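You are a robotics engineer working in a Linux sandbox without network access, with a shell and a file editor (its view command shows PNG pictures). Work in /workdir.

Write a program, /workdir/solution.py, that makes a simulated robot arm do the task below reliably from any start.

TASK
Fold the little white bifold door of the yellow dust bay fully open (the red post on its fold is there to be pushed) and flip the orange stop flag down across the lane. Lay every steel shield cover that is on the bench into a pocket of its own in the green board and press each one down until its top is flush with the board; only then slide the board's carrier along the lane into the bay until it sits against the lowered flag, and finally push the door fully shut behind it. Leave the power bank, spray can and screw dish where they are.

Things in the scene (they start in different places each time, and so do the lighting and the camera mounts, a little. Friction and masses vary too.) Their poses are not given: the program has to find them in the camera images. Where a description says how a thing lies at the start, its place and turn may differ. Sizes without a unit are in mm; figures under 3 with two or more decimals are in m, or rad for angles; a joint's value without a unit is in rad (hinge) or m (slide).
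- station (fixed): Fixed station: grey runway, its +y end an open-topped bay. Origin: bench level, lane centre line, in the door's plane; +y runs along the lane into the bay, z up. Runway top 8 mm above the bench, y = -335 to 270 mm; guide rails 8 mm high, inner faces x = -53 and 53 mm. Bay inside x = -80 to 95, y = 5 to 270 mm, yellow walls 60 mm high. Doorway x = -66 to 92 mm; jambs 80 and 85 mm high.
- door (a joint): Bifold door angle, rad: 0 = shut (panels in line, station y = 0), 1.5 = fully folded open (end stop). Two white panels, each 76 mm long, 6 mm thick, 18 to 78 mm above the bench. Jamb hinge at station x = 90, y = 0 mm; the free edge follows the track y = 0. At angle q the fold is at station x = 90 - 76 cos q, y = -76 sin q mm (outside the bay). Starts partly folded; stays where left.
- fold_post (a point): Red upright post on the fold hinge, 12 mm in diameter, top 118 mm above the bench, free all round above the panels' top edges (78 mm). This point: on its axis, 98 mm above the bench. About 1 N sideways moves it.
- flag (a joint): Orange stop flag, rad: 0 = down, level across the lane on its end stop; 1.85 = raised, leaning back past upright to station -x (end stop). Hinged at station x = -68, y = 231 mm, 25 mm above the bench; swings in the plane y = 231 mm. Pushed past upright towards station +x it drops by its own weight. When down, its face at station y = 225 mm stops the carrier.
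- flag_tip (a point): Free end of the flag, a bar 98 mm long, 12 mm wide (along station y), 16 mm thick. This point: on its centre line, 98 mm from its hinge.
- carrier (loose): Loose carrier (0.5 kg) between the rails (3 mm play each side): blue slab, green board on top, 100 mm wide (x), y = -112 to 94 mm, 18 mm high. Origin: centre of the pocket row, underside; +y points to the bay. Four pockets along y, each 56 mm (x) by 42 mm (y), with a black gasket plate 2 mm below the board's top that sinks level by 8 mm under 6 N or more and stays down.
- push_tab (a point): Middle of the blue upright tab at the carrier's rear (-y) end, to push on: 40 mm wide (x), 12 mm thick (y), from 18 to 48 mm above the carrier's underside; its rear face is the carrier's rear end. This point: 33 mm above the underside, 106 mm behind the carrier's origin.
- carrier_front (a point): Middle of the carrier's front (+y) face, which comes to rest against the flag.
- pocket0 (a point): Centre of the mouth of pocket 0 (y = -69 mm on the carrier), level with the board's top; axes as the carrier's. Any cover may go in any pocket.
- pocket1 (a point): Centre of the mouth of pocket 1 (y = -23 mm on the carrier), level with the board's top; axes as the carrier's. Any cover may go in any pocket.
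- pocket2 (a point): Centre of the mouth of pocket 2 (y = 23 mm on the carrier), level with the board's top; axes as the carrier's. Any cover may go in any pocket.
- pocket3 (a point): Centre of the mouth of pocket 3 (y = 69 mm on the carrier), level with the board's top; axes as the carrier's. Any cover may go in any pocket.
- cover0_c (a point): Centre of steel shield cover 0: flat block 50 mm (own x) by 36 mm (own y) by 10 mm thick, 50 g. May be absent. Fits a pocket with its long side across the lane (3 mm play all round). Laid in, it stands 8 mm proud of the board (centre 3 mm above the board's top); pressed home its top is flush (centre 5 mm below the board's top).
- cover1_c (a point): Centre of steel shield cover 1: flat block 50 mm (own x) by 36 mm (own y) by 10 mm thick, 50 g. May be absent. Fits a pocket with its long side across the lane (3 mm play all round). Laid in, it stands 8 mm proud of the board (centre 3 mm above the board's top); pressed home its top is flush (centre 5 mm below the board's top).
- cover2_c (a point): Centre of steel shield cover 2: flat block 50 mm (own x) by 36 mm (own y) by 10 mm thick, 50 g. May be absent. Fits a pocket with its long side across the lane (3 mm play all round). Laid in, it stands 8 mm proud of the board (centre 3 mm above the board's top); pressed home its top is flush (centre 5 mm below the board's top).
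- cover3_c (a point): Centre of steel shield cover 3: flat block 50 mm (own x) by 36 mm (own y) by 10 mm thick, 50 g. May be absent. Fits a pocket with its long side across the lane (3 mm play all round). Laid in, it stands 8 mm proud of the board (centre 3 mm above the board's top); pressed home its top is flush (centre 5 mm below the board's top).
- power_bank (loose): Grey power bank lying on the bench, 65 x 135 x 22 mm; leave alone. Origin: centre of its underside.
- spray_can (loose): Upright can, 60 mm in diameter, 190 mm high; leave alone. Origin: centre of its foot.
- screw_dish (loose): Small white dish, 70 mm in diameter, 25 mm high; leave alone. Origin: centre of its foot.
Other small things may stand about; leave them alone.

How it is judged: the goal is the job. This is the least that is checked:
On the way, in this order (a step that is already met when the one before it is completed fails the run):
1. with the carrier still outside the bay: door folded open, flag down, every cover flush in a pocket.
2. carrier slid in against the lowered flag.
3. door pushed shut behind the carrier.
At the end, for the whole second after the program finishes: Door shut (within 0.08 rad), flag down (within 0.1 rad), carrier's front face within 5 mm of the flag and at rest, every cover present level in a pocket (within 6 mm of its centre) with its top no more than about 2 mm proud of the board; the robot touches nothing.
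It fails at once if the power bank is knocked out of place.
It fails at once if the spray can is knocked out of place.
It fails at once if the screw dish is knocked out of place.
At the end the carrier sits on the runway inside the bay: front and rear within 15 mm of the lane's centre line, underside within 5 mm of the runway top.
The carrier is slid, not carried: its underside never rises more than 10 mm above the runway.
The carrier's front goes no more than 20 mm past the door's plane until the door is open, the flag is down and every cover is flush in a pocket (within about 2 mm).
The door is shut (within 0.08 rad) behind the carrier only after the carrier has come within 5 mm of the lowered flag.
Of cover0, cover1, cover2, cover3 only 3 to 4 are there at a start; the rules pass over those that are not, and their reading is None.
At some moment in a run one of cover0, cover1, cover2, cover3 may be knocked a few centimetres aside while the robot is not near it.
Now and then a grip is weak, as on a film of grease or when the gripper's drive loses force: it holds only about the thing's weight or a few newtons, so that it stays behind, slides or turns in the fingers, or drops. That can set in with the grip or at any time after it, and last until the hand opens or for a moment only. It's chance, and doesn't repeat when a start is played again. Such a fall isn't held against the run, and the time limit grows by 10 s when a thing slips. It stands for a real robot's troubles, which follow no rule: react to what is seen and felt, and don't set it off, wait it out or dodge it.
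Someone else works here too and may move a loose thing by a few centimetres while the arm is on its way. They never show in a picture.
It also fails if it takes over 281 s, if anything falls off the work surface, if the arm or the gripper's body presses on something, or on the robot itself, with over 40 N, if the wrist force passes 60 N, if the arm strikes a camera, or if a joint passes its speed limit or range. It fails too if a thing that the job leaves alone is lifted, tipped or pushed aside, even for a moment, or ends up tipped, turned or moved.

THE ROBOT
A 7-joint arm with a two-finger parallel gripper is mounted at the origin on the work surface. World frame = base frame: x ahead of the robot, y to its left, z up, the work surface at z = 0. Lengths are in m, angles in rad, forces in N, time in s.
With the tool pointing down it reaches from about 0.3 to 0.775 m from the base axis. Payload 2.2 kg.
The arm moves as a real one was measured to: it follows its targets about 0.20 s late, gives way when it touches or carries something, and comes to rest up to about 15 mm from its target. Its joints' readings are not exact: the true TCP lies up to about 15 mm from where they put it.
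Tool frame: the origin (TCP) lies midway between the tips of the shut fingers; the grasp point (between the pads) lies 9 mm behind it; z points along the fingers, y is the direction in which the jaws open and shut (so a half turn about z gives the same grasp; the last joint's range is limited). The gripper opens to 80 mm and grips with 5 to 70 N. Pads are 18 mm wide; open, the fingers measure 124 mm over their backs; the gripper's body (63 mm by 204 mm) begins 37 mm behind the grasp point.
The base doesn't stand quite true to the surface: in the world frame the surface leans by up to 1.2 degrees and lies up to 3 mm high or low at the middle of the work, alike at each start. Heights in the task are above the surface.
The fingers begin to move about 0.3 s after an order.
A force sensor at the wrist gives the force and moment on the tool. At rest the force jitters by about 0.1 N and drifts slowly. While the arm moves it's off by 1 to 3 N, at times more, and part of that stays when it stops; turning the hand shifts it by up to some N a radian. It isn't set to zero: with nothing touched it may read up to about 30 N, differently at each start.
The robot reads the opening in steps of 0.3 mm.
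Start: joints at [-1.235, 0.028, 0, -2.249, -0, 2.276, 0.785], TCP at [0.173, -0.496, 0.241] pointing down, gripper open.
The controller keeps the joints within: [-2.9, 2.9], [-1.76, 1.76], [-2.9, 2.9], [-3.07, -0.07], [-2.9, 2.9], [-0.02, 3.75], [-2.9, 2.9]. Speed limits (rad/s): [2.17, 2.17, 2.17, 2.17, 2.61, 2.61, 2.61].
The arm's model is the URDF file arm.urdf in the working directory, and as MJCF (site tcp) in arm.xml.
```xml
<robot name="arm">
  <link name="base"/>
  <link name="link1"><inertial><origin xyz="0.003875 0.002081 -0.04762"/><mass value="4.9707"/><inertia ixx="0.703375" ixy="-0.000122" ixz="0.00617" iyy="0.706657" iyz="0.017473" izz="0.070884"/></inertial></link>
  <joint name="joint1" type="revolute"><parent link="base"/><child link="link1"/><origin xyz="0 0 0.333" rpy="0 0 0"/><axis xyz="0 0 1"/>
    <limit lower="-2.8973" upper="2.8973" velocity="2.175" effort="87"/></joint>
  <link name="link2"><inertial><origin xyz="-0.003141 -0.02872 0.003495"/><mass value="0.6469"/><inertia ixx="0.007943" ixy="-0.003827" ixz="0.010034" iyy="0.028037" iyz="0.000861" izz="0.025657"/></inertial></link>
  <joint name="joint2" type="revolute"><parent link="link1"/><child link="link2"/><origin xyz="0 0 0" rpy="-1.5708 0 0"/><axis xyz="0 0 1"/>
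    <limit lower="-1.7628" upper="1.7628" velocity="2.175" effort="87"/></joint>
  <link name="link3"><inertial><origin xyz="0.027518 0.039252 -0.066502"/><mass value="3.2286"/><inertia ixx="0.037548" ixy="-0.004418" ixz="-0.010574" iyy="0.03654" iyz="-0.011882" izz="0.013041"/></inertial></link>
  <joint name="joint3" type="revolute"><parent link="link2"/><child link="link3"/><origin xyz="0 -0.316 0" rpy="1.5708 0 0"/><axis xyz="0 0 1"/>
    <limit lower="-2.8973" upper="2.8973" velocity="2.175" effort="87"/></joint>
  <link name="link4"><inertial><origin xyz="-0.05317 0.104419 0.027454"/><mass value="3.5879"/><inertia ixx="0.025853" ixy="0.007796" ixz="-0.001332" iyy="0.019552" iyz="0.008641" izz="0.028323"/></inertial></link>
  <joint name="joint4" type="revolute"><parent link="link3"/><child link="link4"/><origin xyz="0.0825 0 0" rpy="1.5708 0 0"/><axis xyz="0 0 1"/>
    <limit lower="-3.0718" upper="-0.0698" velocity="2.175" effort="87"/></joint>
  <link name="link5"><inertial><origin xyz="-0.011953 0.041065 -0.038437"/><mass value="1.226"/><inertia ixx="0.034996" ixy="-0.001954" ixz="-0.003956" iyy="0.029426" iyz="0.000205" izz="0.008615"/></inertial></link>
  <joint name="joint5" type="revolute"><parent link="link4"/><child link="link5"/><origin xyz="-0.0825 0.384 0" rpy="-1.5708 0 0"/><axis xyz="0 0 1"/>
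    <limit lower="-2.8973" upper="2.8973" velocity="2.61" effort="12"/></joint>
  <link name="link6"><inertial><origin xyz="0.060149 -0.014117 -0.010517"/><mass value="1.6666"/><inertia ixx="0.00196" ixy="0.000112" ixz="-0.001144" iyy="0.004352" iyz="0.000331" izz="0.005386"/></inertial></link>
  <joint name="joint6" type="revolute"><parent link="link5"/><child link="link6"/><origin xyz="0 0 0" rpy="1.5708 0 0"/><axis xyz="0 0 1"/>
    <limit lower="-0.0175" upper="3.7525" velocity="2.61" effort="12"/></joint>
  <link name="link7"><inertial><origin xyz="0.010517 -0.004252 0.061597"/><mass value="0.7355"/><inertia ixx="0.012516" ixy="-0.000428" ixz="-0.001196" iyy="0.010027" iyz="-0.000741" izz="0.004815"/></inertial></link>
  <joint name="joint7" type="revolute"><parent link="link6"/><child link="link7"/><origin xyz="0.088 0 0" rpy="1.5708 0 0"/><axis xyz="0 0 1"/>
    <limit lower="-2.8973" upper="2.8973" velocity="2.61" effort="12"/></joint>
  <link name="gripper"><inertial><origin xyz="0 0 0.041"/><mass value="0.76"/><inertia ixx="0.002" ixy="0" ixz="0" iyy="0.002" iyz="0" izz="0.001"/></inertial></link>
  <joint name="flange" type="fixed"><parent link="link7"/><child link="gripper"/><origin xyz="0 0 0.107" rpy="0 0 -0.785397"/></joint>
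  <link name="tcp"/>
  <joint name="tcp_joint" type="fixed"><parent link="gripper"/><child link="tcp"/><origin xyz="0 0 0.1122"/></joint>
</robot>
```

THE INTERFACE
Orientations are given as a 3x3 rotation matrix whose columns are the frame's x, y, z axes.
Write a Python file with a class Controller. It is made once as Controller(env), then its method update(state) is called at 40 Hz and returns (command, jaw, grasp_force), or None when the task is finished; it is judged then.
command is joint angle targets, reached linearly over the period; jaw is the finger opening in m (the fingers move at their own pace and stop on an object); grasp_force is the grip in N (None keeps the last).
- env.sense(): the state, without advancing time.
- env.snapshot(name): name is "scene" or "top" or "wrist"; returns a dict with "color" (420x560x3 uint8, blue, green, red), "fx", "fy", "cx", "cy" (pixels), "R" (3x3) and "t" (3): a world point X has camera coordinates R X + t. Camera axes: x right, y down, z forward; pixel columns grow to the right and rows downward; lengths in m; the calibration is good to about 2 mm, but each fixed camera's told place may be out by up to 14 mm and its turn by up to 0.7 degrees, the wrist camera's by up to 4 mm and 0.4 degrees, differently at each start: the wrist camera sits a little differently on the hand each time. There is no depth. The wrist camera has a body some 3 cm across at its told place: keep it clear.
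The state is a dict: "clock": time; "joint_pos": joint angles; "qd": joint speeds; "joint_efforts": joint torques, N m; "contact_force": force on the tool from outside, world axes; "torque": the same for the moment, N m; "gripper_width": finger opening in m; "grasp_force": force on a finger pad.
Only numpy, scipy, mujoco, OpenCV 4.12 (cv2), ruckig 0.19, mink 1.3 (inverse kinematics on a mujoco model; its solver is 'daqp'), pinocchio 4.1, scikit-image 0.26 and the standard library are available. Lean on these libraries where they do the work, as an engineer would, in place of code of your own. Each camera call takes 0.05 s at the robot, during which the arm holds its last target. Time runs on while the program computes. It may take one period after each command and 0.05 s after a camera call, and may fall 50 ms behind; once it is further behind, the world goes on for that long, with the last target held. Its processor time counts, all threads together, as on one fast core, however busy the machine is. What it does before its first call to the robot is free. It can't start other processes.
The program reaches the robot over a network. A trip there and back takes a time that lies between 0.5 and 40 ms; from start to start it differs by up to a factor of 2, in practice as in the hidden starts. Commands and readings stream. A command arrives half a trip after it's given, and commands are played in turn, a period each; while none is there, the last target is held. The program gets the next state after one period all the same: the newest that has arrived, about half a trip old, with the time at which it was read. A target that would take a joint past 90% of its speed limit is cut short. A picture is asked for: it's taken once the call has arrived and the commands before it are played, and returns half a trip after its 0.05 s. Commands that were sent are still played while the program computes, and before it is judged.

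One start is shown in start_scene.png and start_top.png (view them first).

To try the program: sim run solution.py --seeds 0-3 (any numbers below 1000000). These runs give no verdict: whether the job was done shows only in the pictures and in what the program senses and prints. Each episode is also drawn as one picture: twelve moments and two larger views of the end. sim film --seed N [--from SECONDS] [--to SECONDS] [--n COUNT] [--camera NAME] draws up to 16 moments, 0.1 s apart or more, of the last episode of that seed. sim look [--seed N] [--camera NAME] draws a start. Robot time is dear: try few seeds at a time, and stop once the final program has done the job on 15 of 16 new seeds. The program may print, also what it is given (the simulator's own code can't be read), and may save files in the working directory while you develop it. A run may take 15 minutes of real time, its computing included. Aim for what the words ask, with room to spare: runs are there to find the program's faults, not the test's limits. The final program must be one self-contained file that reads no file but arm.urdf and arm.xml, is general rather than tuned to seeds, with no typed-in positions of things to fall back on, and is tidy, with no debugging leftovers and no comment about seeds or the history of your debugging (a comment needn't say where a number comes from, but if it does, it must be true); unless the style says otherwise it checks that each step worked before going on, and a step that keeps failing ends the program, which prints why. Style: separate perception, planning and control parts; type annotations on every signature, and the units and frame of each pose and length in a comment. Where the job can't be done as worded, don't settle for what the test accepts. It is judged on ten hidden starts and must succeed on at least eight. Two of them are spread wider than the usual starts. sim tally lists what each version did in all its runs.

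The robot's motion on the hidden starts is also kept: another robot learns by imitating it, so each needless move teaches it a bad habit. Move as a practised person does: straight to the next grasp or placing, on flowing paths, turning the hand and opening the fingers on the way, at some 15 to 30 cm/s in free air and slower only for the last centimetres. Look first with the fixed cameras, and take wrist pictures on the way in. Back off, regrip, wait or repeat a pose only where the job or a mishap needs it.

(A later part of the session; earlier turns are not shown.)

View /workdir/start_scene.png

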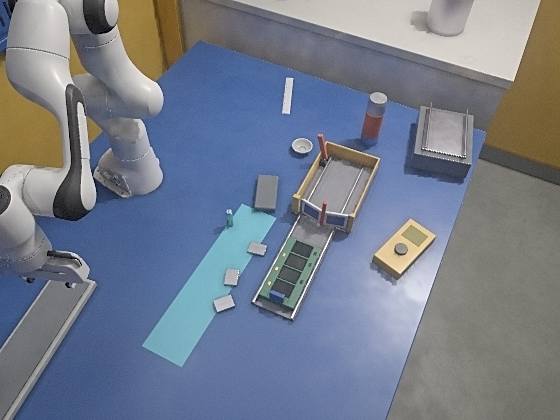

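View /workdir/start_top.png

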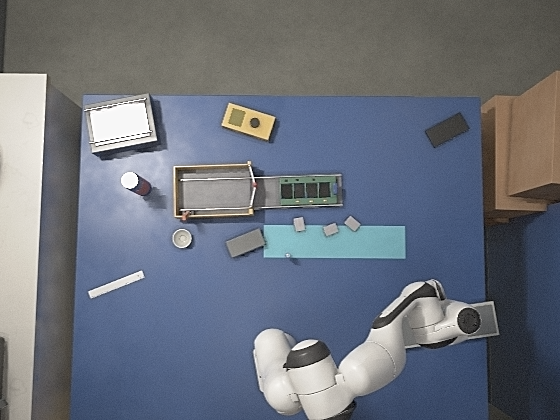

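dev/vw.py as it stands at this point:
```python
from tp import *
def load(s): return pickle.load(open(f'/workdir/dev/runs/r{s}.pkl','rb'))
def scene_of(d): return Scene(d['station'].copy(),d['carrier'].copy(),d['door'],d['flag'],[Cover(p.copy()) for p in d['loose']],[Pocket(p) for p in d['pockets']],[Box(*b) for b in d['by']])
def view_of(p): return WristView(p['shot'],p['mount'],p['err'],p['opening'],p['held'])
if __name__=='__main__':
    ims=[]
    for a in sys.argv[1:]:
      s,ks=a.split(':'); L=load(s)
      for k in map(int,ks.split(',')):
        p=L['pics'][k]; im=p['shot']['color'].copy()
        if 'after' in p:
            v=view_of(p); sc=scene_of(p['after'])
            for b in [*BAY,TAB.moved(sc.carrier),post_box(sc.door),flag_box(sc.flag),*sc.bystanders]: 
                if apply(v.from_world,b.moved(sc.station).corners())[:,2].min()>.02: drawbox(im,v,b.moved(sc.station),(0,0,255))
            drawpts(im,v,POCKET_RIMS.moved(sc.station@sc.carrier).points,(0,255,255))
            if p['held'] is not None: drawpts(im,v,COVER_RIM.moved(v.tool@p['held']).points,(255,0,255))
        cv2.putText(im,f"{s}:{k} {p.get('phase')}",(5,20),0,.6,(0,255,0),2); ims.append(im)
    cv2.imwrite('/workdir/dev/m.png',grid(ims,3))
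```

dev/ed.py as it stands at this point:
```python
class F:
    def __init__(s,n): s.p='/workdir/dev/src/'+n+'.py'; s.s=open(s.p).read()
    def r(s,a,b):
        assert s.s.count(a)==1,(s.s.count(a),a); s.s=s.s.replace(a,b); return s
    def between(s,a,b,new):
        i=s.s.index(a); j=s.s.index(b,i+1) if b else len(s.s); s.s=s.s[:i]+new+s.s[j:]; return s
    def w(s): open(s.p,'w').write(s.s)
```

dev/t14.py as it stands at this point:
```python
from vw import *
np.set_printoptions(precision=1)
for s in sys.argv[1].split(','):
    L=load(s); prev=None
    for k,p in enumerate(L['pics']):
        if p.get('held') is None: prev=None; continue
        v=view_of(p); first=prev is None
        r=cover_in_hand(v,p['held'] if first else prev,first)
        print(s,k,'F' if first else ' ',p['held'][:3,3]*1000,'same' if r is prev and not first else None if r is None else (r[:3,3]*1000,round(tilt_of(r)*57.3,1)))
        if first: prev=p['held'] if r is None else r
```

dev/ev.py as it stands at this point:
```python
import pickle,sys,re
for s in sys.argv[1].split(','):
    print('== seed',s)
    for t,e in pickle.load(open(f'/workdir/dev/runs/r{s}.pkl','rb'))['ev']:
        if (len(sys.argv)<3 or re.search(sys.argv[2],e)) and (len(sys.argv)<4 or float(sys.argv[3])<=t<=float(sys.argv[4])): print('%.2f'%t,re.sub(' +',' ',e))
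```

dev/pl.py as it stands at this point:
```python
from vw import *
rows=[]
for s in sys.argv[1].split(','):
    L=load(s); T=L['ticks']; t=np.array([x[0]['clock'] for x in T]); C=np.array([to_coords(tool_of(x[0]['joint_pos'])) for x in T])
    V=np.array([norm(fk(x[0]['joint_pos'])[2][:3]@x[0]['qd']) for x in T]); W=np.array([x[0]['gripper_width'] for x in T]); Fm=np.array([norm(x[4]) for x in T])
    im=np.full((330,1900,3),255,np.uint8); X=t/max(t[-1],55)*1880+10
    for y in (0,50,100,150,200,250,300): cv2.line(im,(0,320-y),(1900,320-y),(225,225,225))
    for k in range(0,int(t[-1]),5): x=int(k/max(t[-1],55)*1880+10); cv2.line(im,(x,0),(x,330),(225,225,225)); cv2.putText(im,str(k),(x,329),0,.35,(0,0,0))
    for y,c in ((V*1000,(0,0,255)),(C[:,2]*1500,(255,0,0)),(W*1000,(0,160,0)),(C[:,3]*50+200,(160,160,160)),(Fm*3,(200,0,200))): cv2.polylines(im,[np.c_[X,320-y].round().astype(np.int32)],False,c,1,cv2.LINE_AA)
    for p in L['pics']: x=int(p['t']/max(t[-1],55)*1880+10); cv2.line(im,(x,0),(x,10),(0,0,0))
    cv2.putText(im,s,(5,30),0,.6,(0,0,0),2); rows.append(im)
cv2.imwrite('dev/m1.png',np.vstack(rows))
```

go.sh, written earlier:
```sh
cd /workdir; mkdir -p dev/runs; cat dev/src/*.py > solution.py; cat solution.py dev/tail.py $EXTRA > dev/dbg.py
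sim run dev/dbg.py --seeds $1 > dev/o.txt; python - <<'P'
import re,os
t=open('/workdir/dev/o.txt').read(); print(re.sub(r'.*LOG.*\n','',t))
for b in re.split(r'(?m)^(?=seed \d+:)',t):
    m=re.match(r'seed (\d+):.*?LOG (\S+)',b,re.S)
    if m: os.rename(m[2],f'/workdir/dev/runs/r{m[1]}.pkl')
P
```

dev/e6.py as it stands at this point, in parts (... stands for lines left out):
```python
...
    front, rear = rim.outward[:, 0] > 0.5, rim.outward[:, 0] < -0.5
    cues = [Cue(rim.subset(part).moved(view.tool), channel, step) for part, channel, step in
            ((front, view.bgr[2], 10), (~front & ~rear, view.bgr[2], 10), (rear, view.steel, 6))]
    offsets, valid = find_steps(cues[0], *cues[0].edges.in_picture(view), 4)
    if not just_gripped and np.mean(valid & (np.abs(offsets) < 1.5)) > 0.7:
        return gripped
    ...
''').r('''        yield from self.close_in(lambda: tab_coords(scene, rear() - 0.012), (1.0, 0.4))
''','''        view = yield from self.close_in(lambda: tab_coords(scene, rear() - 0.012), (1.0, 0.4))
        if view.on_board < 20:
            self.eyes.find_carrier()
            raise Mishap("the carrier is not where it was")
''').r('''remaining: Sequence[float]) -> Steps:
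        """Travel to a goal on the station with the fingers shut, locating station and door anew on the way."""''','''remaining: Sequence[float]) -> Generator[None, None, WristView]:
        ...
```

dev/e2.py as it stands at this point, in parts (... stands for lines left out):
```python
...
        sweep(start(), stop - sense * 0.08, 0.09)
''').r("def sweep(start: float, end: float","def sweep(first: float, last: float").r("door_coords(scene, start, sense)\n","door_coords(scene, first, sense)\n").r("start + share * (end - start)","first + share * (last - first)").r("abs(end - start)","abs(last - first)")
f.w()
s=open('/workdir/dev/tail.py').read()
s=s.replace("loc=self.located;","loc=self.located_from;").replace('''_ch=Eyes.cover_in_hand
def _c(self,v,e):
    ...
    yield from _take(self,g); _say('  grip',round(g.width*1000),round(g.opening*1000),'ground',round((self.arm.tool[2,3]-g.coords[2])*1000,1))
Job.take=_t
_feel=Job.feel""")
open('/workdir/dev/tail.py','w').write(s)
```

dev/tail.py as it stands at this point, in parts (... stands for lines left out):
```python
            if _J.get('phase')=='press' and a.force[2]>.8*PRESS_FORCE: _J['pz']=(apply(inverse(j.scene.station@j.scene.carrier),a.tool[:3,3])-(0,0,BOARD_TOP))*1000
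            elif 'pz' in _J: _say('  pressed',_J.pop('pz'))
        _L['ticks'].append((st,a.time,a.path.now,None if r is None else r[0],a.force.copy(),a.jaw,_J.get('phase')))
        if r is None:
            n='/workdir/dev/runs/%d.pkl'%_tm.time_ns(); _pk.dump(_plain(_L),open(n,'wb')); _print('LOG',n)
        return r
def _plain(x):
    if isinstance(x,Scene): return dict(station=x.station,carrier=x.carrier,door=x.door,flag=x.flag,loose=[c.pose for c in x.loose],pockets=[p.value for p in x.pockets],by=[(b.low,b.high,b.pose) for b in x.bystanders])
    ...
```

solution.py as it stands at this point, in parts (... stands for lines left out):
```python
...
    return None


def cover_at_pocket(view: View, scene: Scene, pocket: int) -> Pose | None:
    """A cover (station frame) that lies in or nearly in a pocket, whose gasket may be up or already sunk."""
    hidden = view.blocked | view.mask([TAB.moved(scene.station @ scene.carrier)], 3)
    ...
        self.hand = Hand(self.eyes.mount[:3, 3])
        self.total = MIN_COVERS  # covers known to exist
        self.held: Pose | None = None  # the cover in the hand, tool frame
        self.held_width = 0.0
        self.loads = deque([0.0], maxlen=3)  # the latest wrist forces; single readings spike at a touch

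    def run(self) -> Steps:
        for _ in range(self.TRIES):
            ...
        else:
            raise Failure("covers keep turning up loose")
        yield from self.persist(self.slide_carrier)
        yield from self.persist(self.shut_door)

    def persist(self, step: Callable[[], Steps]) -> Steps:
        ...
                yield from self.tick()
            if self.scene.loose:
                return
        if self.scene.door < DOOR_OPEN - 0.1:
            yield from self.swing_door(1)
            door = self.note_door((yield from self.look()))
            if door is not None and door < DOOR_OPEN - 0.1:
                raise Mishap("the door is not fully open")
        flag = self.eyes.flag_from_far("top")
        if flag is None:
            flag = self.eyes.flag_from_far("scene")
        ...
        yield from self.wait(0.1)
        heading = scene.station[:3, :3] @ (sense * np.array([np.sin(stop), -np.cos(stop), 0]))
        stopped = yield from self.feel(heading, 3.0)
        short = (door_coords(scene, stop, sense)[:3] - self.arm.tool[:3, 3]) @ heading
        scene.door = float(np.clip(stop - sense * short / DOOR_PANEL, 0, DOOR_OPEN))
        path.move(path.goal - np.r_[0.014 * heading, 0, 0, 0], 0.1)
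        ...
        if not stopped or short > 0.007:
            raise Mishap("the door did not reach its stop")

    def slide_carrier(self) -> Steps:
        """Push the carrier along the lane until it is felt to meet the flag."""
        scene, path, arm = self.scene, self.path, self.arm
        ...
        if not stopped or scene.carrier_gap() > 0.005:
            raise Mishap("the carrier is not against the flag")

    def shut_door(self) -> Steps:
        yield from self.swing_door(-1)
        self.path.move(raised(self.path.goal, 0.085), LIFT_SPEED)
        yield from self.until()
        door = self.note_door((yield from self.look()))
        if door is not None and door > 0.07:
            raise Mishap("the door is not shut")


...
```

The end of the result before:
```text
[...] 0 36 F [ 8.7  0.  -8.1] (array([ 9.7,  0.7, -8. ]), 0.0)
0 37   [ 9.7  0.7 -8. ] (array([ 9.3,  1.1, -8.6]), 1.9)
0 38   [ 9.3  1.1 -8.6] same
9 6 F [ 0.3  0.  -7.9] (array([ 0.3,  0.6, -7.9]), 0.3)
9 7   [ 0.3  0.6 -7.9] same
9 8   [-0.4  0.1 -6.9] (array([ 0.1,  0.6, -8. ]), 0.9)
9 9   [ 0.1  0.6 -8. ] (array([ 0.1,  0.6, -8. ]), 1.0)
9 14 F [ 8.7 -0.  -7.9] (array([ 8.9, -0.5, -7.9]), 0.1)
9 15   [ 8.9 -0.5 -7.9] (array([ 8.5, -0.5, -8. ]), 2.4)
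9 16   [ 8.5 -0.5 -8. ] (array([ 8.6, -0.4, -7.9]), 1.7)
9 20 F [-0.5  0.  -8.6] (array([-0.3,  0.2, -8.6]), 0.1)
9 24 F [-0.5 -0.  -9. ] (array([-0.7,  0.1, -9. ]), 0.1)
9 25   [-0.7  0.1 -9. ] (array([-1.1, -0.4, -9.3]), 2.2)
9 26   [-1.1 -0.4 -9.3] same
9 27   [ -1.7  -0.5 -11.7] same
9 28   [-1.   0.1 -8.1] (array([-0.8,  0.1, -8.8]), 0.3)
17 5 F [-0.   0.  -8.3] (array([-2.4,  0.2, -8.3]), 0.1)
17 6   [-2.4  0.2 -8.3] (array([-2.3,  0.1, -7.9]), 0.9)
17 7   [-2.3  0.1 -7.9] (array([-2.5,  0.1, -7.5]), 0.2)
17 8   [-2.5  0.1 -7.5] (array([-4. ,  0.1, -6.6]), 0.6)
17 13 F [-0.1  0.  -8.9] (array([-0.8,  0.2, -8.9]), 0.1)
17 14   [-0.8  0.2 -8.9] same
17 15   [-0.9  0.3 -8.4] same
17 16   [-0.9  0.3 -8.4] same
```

```bash
cd /workdir && cat > dev/t15.py <<'E'
from vw import *
ims=[]
for a in sys.argv[1:]:
  s,ks=a.split(':'); L=load(s)
  for k in map(int,ks.split(',')):
    p=L['pics'][k]; v=view_of(p); off=(130,260); f=2.5
    im=cv2.resize(v.image[260:420,130:350],None,fx=f,fy=f,interpolation=cv2.INTER_CUBIC)
    drawpts(im,v,COVER_RIM.moved(v.tool@p['held']).points,(255,0,255),f,off)
    rim=COVER_RIM.moved(p['held']); e=rim.subset(rim.outward[:,0]>.5).moved(v.tool)
    o,va=find_steps(Cue(e,v.bgr[2],10),*e.in_picture(v),6)
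    cv2.putText(im,f"{s}:{k} {np.median(o):.1f} {va.mean():.1f} g{L['ticks'][np.searchsorted([t[1] for t in L['ticks']],p['t'])][0]['grasp_force']:.0f}",(5,20),0,.6,(0,255,0),2); ims.append(im)
cv2.imwrite('dev/m.png',grid(ims,4))
E
python dev/t15.py 0:5,6,7,13,14,15,36,37 9:14,15,24,25 17:5,6,7,8
```

View /workdir/dev/m.png

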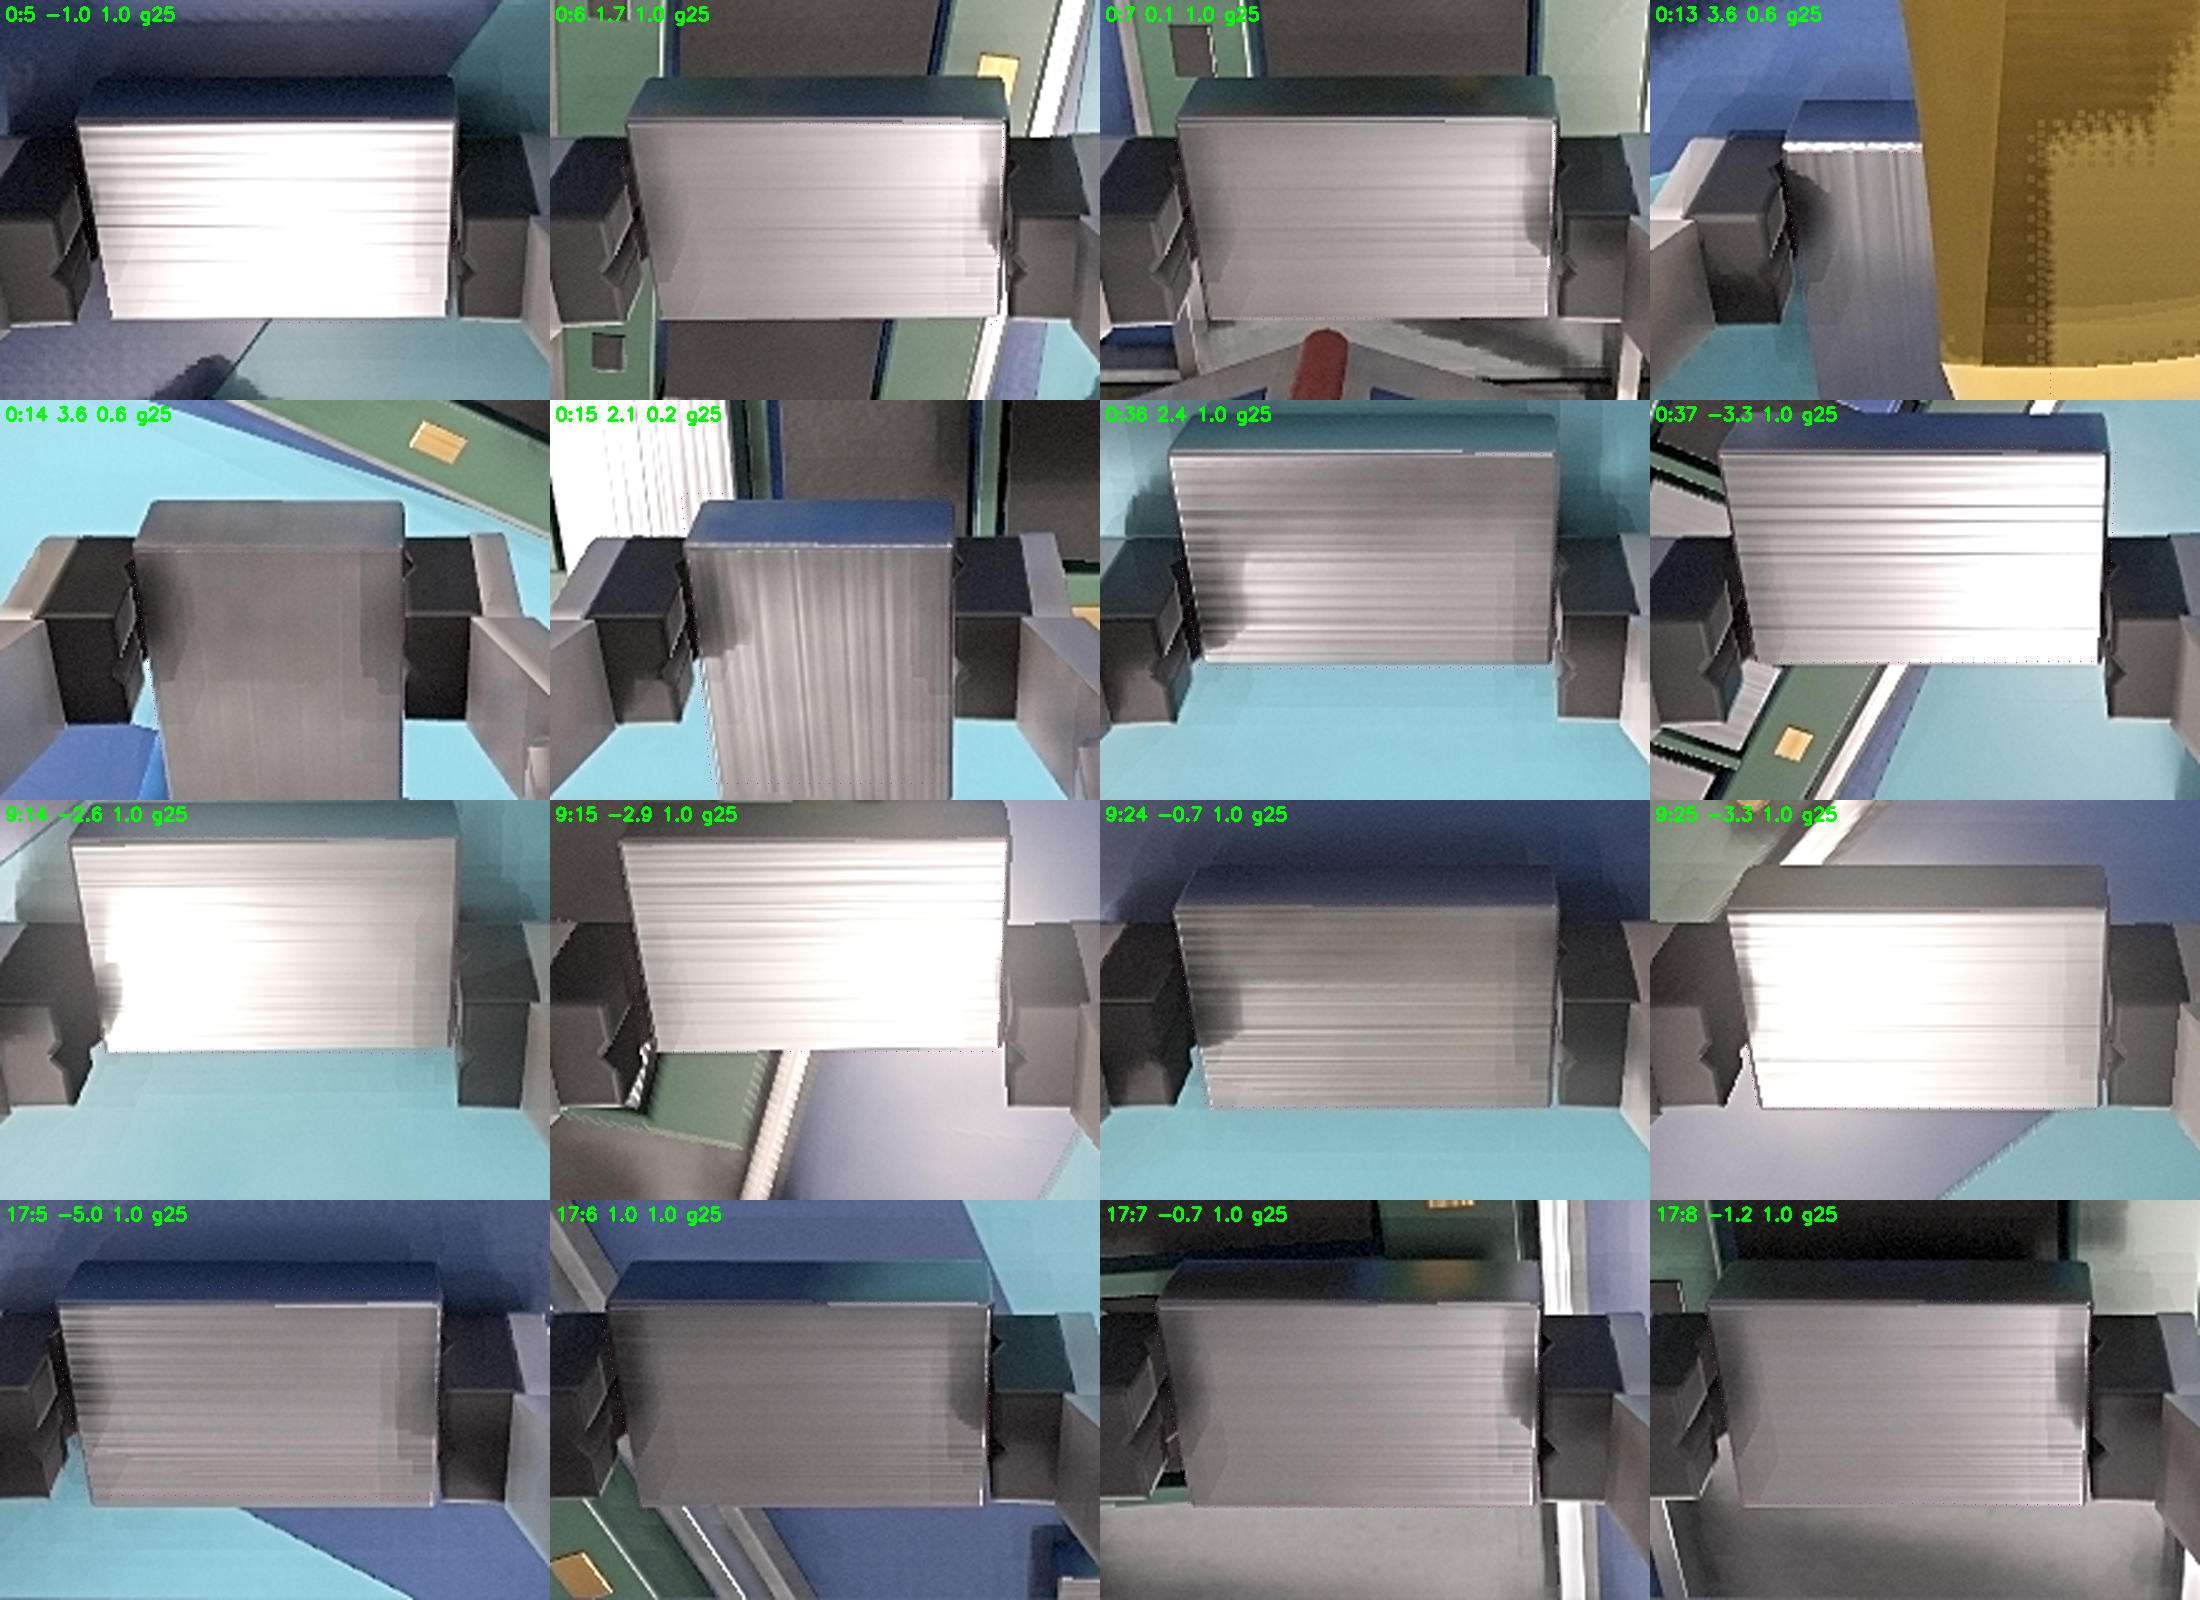

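```bash
cd /workdir && cat > dev/e7.py <<'E'
from ed import F
F('2_perc').between('''    offsets, valid = find_steps(cues[0]''','def cover_at_pocket','''    if just_gripped:
        searches = [((0.002, 0.0005, 0.0001, 0.001, 0.003, 0.01), (10, 5, 3, 2))]
    else:
        offsets, valid = find_steps(cues[0], *cues[0].edges.in_picture(view), 7)
        if np.mean(valid & (np.abs(offsets) < 4.2)) > 0.5:  # the gleam on its bevel shifts the edge a little
            return gripped
        searches = [((0.0002, 0.0003, 0.002, 0.002, 0.03, 0.01), (10, 5, 3, 2)),
                    ((0.002, 0.001, 0.003, 0.01, 0.2, 0.04), (30, 16, 8, 4, 2))]
    for spread, radii in searches:
        fit = align(view, cues, lambda params, points: apply(displaced(view.tool, params), points), spread, radii)
        if fit.matched[:np.sum(~rear)].mean() > 0.65 or fit.matched.mean() > 0.55:
            return rigid(fit.params[:3], fit.params[3:]) @ gripped
    return None


''').w()
F('4_ctrl').r('''            self.eyes.find_carrier()
''','').r('''            door = self.note_door((yield from self.look()))
            if door is not None and door < DOOR_OPEN - 0.1:
                raise Mishap("the door is not fully open")
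''','').between('''        short = (door_coords(scene, stop''','''    def slide_carrier''','''        touched_at = self.arm.tool[:3, 3].copy()
        path.move(path.goal - np.r_[0.014 * heading, 0, 0, 0], 0.1)
        yield from self.until(0.2)
        self.arm.contact = None
        if sense < 0:
            path.move(raised(path.goal, 0.085), LIFT_SPEED)
            yield from self.until()
        if self.note_door((yield from self.look())) is None:
            short = (door_coords(scene, stop, sense)[:3] - touched_at) @ heading
            scene.door = float(np.clip(stop - sense * short / DOOR_PANEL, 0, DOOR_OPEN))
        if not stopped or abs(scene.door - stop) > (0.1 if sense > 0 else 0.07):
            raise Mishap("the door did not reach its stop")

''').between('''    def shut_door''','class Controller','''
''').r("self.persist(self.shut_door)","self.persist(lambda: self.swing_door(-1))"
).r('''        if self.scene.door < DOOR_OPEN - 0.1:
            yield from self.swing_door(1)
''','''        if not self.door_opened:
            yield from self.swing_door(1)
            self.door_opened = True
''').r('''        self.held_width = 0.0
''','''        self.held_width = 0.0
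        self.door_opened = False
''').w()
E
PYTHONPATH=dev python dev/e7.py; sed -i 's/ shut_door.\.split/\x27.split/' dev/tail.py; grep -n "split()" dev/tail.py; python dev/t14.py 0,9,17 | grep -v same
python - <<'E'
s=open('/workdir/dev/tail.py').read()
s=s.replace("""        if r is None:
            n=""","""        if r is None:
            s.env.snapshot('top'); s.env.snapshot('scene')
            n=""")
open('/workdir/dev/tail.py','w').write(s)
E
bash dev/go.sh 0,9,17
```

```text
15:for _n in 'approach take lay_in press drag_free recover search lower_flag swing_door slide_carrier'.split(): _wrapgen(_n)
0 5 F [-0.4  0.  -9.2] (array([-0.8, -0.5, -9.2]), 0.1)
0 13 F [-12.8   0.   -8.6] None
0 14   [-12.8   0.   -8.6] (array([-6.1, -0.3, -7.3]), 4.6)
0 20 F [-0.3  0.  -5.6] (array([ 1.3,  1.1, -5.5]), 0.5)
0 26 F [-0.3  0.  -7.9] (array([ 0.2,  0.4, -7.8]), 0.1)
0 36 F [ 8.7  0.  -8.1] (array([ 9.7,  0.7, -8. ]), 0.0)
9 6 F [ 0.3  0.  -7.9] (array([ 0.1,  0.6, -7.9]), 0.1)
9 14 F [ 8.7 -0.  -7.9] (array([ 8.9, -0.5, -7.9]), 0.1)
9 20 F [-0.5  0.  -8.6] (array([-0.3,  0.2, -8.6]), 0.1)
9 24 F [-0.5 -0.  -9. ] (array([-0.7,  0.1, -9. ]), 0.1)
17 5 F [-0.   0.  -8.3] (array([-2.4,  0.2, -8.3]), 0.1)
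17 13 F [-0.1  0.  -8.9] (array([-0.8,  0.2, -8.9]), 0.1)
seed 0: ran (52.08 s, 0.17 s of it while the program computed)
  peaks (forces smoothed over 0.04 s; joint_speed as a share of its limit): {'wrist_N': 13.73, 'joint_speed': 0.72}; upsets: ['cover0 knocked at 50.1 s']
  printed:
    50.6 done: covers flush, carrier against the flag, door shut
seed 9: ran (56.22 s, 0.17 s of it while the program computed)
  peaks (forces smoothed over 0.04 s; joint_speed as a share of its limit): {'wrist_N': 12.64, 'joint_speed': 0.84}; upsets: ['cover0 was moved 22 mm at 1.2 s', 'cover3 knocked at 40.5 s']
  printed:
    54.8 done: covers flush, carrier against the flag, door shut
seed 17: ran (73.68 s, 0.12 s of it while the program computed)
  peaks (forces smoothed over 0.04 s; joint_speed as a share of its limit): {'wrist_N': 43.38, 'joint_speed': 0.94}; upsets: ['cover2 knocked at 41.4 s']
  printed:
    23.0 trying again: the cover slipped out of the fingers
    38.6 trying again: the board cannot be made out
    44.0 trying again: the hand ran into something
    72.2 done: covers flush, carrier against the flag, door shut
seed 0 drawn, picture: /workdir/pics/film_31_0.png
seed 9 drawn, picture: /workdir/pics/film_31_9.png
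seed 17 drawn, picture: /workdir/pics/film_31_17.png
3 run
```

View /workdir/pics/film_31_17.png

```bash
cd /workdir && python dev/ev.py 17 . 15 56; python dev/pl.py 0,9,17
```

View /workdir/dev/m1.png

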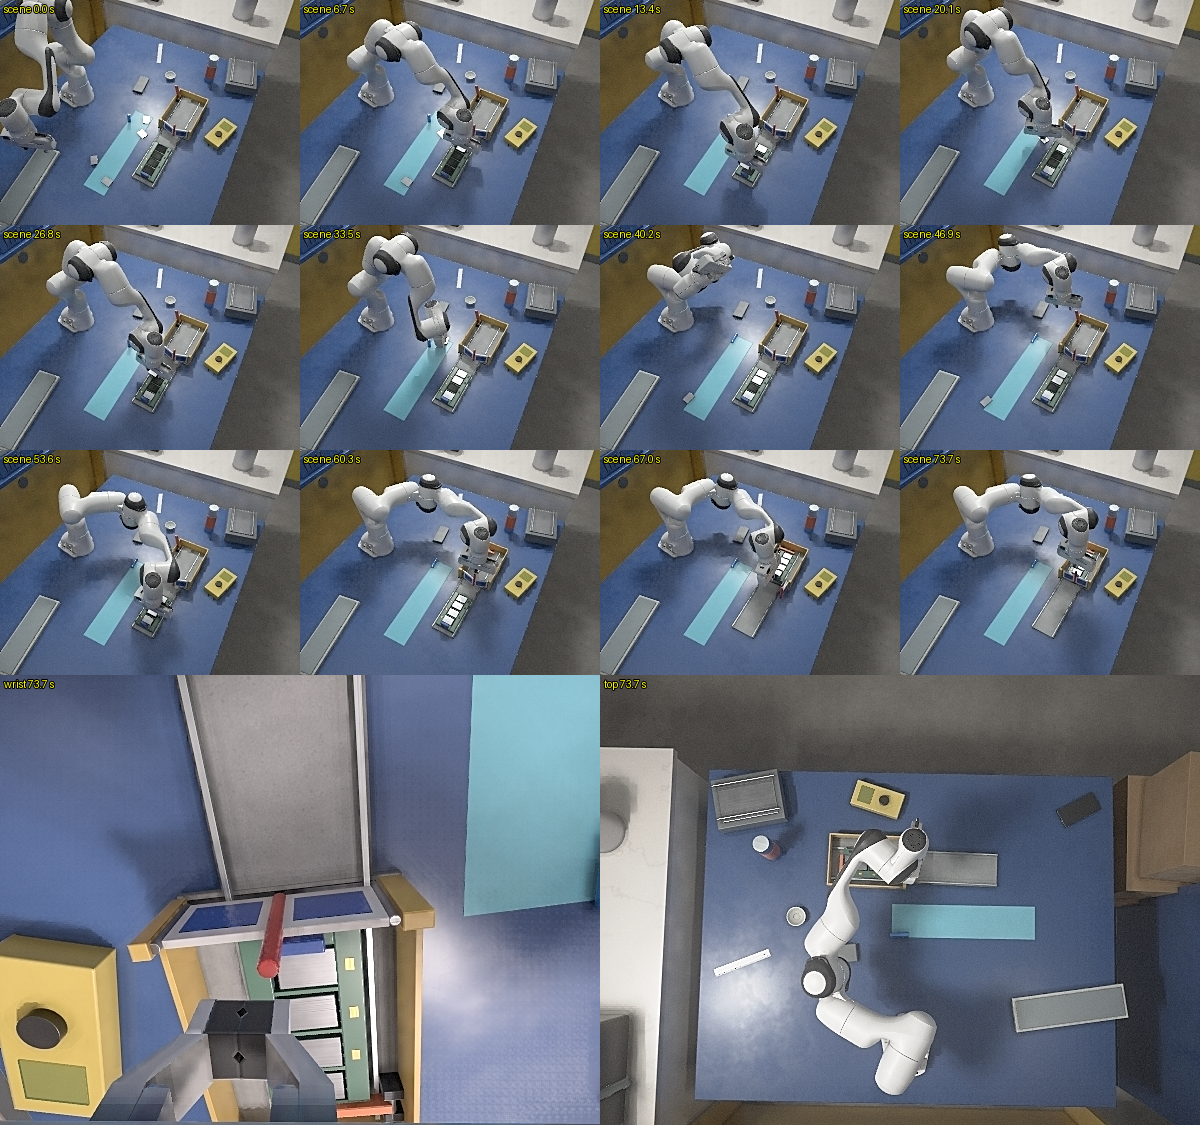

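```text
== seed 17
15.03 look 16 37 0 carrier [ 599.2 -197.5 8.9][-0.1 -0. -2. ] rel [ -0.3 -198.7] tool [ 1.9 -269.1 39. ] ms 39
15.03  seated 0 [0.9 1.1 8. ][ 0. -0. 1.1] [180, 88, 0, 0] [True, False, False, False]
16.23  pressed [ -0.3 -69.3 0.7]
16.41 > drag_free [] [ 597.4 -266.7 30.9]
17.68 look 17 0 0 carrier [ 599.2 -197.5 8.9][-0.1 -0. -2. ] rel [ -0.3 -198.7] tool [-133.2 -91.8 64.8] ms 22
17.68  covers ['*[464.8 -77.8 10.5]10.0'] 2
18.71 feel True force [-3.1 0.7 11.2] station [-140.4 -90.1 11.9] left [-0.3 0.1 -5.4]
19.96 > approach [] [ 485.3 -109.7 15.1]
20.08 look 18 0 0 carrier [ 599.2 -197.5 8.9][-0.1 -0. -2. ] rel [ -0.3 -198.7] tool [-116.2 -115.2 23.2] ms 17
20.08  covers ['*[ 488.3 -102.1 10.6]10.0'] 2
20.58 look 19 27 0 carrier [ 602.5 -191.4 9.1][-0.1 -0. -2.3] rel [ -0.3 -198.9] tool [-118.7 -118.1 43. ] ms 22
20.58  covers ['*[ 488.6 -103.1 11.4]10.6'] 2
20.66 > take [] [ 487.9 -104.8 49.1]
22.16 feel True force [-4.8 1.4 6. ] station [-117.9 -115.1 2.2] left [ 0.5 0.1 -4.4]
22.68  grip 50 66 ground 2.2
22.68 > lay_in [] [ 488.9 -103.3 5.1]
22.71 look 20 0 0 carrier [ 602.5 -191.4 9.1][-0.1 -0. -2.3] rel [ -0.3 -198.9] tool [-117.1 -115.2 4.3] ms 15
22.71  held [-0.1 0. -7.9] ('[ 1.2 -0. -7.9]', 0.1, 0.1)
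23.03 !! trying again: the cover slipped out of the fingers
23.03 > recover [] [ 490.1 -103.6 16.3]
23.91 look 21 141 0 carrier [ 602. -194.1 11.2][-0.1 -0.1 -2.3] rel [ -0.3 -199.4] tool [ -93.5 -125.4 81.4] ms 15
23.91  covers ['[438.6 14.5 11.4]8.7', '[ 487.2 -104.2 12.4]9.5'] 2
23.98 > approach [] [ 510.4 -116.1 83.8]
24.01 look 22 132 0 carrier [ 602. -194. 11.5][-0.1 -0.1 -2.3] rel [ -0.3 -199.4] tool [ -95.1 -125. 80.3] ms 20
24.01  covers ['[438.9 14. 12. ]9.1', '*[ 487.2 -104.2 12.6]9.5'] 2
24.21 look 23 124 0 carrier [ 601.8 -194. 11.5][-0.1 -0.1 -2.3] rel [ -0.3 -199.4] tool [ -96.5 -124.4 79. ] ms 19
24.21  covers ['*[ 487.2 -104.2 12.7]9.5'] 2
24.28 > take [] [ 505.5 -114.1 79.4]
25.43 feel True force [-8. 2.2 13.6] station [-118.5 -113.7 -0.4] left [ 0.3 -0.3 -3.4]
25.96  grip 50 66 ground 0.3
25.96 > lay_in [] [ 487.5 -104.1 4.5]
25.98 look 24 0 0 carrier [ 601.8 -194. 11.5][-0.1 -0.1 -2.3] rel [ -0.3 -199.4] tool [-117.9 -113.8 1.2] ms 24
25.98  held [ 0.3 0. -8.4] ('[ 0.1 0.1 -8.4]', 0.1, 0.1)
26.41 look 25 0 0 carrier [ 601.8 -194. 11.5][-0.1 -0.1 -2.3] rel [ -0.3 -199.4] tool [-111.5 -116.2 27.5] ms 21
26.41  held [ 0.1 0.1 -8.4] ('[ 0.1 0.1 -8.4]', 0.1, 0.1)
26.86 look 26 141 0 carrier [ 601.6 -195.2 10.6][-0. -0.1 -2. ] rel [ -0.3 -199.8] tool [ -24.8 -162.4 42.8] ms 14
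26.86  held [ 0.1 0.1 -8.4] ('[ 0.1 0.1 -8.4]', 0.1, 0.1)
27.56 feel False force [-0.5 0.4 0.2] station [ -1.5 -176.2 27.2] left [ 1.4 -0.5 -0.7]
27.93 > press [2] [ 601.5 -171.9 29.7]
28.31 look 27 138 0 carrier [ 601.3 -195.8 10.3][-0. -0.2 -2. ] rel [ -0.3 -200. ] tool [ 1.8 -176.8 37.6] ms 16
28.31  seated 2 [1.1 2.4 8. ][ 0.1 0. -0.2] [142, 54, 170, 173] [True, False, True, True]
29.22  pressed [ 0.3 23. 0.5]
29.42  pressed [ 0.3 23. 0.6]
29.54 > drag_free [] [ 602.5 -172.8 30.1]
31.49 look 28 0 0 carrier [ 601.3 -195.8 10.3][-0. -0.2 -2. ] rel [ -0.3 -200. ] tool [-171.7 -2.2 72.5] ms 15
31.49  covers ['*[440. 20.1 11. ]9.3'] 1
32.64 feel True force [-2.8 -1.5 10.9] station [-169.8 10. 12.1] left [ 1.1 0.3 -4. ]
33.89 > approach [] [414.1 45.9 17.1]
33.92 look 29 0 0 carrier [ 601.3 -195.8 10.3][-0. -0.2 -2. ] rel [ -0.3 -200. ] tool [-196.1 35.4 16.8] ms 15
33.92  covers ['*[414.7 43.2 11.5]9.9'] 1
34.24 look 30 0 0 carrier [ 601.3 -195.8 10.3][-0. -0.2 -2. ] rel [ -0.3 -200. ] tool [-197. 34.1 34.6] ms 22
34.24  covers ['*[414.6 43.5 11.6]10.1'] 1
34.32 > take [] [413.9 45.9 38. ]
35.72 feel True force [-1.2 -0.6 4.9] station [-194.8 28. 3.6] left [-0. 4.8 -1.9]
36.24  grip 50 66 ground 1.5
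36.24 > lay_in [] [411.7 43.8 4.7]
36.27 look 31 0 0 carrier [ 601.3 -195.8 10.3][-0. -0.2 -2. ] rel [ -0.3 -200. ] tool [-197.9 33. 3.2] ms 14
36.27  held [ 3. 0. -10.3] None
37.87 look 32 0 0 carrier [ 601.3 -195.8 10.3][-0. -0.2 -2. ] rel [ -0.3 -200. ] tool [-166.5 -157. 3. ] ms 21
37.87  held [ 3. 0. -10.3] ('[ 3.7 0. -8.5]', 5.2, 0.6)
38.32 look 33 0 0 carrier [ 601.3 -195.8 10.3][-0. -0.2 -2. ] rel [ -0.3 -200. ] tool [-176. -345.6 162.5] ms 28
38.32  held [ 3. 0. -10.3] ('[ 3.9 0.2 -8.7]', 6.1, 1.5)
38.47 look 34 0 0 carrier [ 601.3 -195.8 10.3][-0. -0.2 -2. ] rel [ -0.3 -200. ] tool [-204.7 -406.2 290.4] ms 23
38.47  held [ 3. 0. -10.3] ('[ 7.5 -0.2 -9.1]', 20.1, -0.4)
38.57 look 35 0 0 carrier [ 601.3 -195.8 10.3][-0. -0.2 -2. ] rel [ -0.3 -200. ] tool [-219.6 -413.1 384. ] ms 17
38.57  held [ 3. 0. -10.3] ('[ 4.2 0. -8.9]', 7.2, 0.7)
38.64 look 36 0 0 carrier [ 601.3 -195.8 10.3][-0. -0.2 -2. ] rel [ -0.3 -200. ] tool [-229. -401.2 450.1] ms 14
38.64  held [ 3. 0. -10.3] ('[ 4.2 0. -9. ]', 7.2, 0.7)
38.64 !! trying again: the board cannot be made out
38.64 > recover [] [ 364.7 -388.8 451.8]
39.07 feel True force [-1.9 2.6 6.2] station [-242.2 -202.4 642.1] left [ 242.8 -26.4 -607.3]
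39.84 look 37 0 0 carrier [ 601.3 -195.8 10.3][-0. -0.2 -2. ] rel [ -0.3 -200. ] tool [-234.6 -16.2 596.7] ms 19
39.84  covers [] 0
41.58 look 38 0 0 carrier [ 601.3 -195.8 10.3][-0. -0.2 -2. ] rel [ -0.3 -200. ] tool [-182.5 -74.3 502.1] ms 16
41.58  covers [] 0
41.65 > search [] [421. -30.8 517.5]
43.98 !! trying again: the hand ran into something
43.98 > recover [] [469.9 143. 173.7]
44.88 look 39 0 74 carrier [ 596.4 -188.4 9. ][-0.1 -0.2 -1.4] rel [ -0.3 -200. ] tool [-130.7 138. 185.1] ms 25
44.88  covers [] 0
45.33 look 40 0 53 carrier [ 597. -188.2 9.2][-0.1 -0.2 -1.3] rel [ -0.3 -200. ] tool [-134.6 128.9 169.8] ms 35
45.33  covers [] 0
45.42 > search [] [469.5 144.2 170.1]
46.35 > approach [] [471.3 243.9 181.2]
48.67 look 42 0 0 carrier [ 597. -188.2 9.2][-0.1 -0.2 -1.3] rel [ -0.3 -200. ] tool [-222.3 -256.2 90.4] ms 16
48.67  covers [] 1
49.17 look 43 0 0 carrier [ 597. -188.2 9.2][-0.1 -0.2 -1.3] rel [ -0.3 -200. ] tool [-243.4 -376.8 68.1] ms 19
49.17  covers ['*[ 331.1 -422.5 8.2]7.5'] 1
49.25 > take [] [ 346.2 -377.9 65.4]
50.65 feel True force [-0.5 0.8 3.8] station [-265.1 -440.7 -6.3] left [ 3.9 0.7 -2.3]
51.17  grip 50 66 ground -5.2
51.17 > lay_in [] [ 330. -422. -5.6]
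51.20 look 44 0 0 carrier [ 597. -188.2 9.2][-0.1 -0.2 -1.3] rel [ -0.3 -200. ] tool [-261.7 -439.4 -6.3] ms 23
51.20  held [ 1.2 0. -9.9] ('[ 1.8 0.6 -9.9]', 0.3, 0.2)
52.48 look 45 0 0 carrier [ 597. -188.2 9.2][-0.1 -0.2 -1.3] rel [ -0.3 -200. ] tool [-101.3 -308.7 44.5] ms 22
52.48  held [ 1.8 0.6 -9.9] ('[ 1.8 0.6 -9.9]', 0.3, 0.2)
52.92 look 46 127 0 carrier [ 594.4 -191.4 3.5][-0.1 -0.1 -2.1] rel [ -0.3 -200.2] tool [ -13.6 -232.9 51.2] ms 25
52.92  held [ 1.8 0.6 -9.9] ('[ 1.8 0.6 -9.9]', 0.3, 0.2)
53.62 feel False force [-0.4 -0.3 -0.6] station [ 0.8 -221.9 29.4] left [-0.6 0.5 -2.9]
54.00 > press [1] [ 594. -213.1 23. ]
54.38 look 47 107 0 carrier [ 594.9 -191.2 3.6][-0.1 -0. -2.1] rel [ -0.3 -200.1] tool [ -1. -222.6 35.8] ms 16
54.38  seated 1 [0.8 0.7 8. ][-0. -0. 0.1] [143, 172, 150, 0] [True, True, True, False]
55.25  pressed [ -1.9 -22.9 0.4]
55.30  pressed [ -1.5 -22.9 0.7]
55.35  pressed [ -1.5 -22.9 0.7]
55.40  pressed [ -1.5 -22.9 0.7]
55.62  pressed [ -1.5 -22.9 0.7]
55.70 > lower_flag [] [ 592.7 -214.2 22.9]
```

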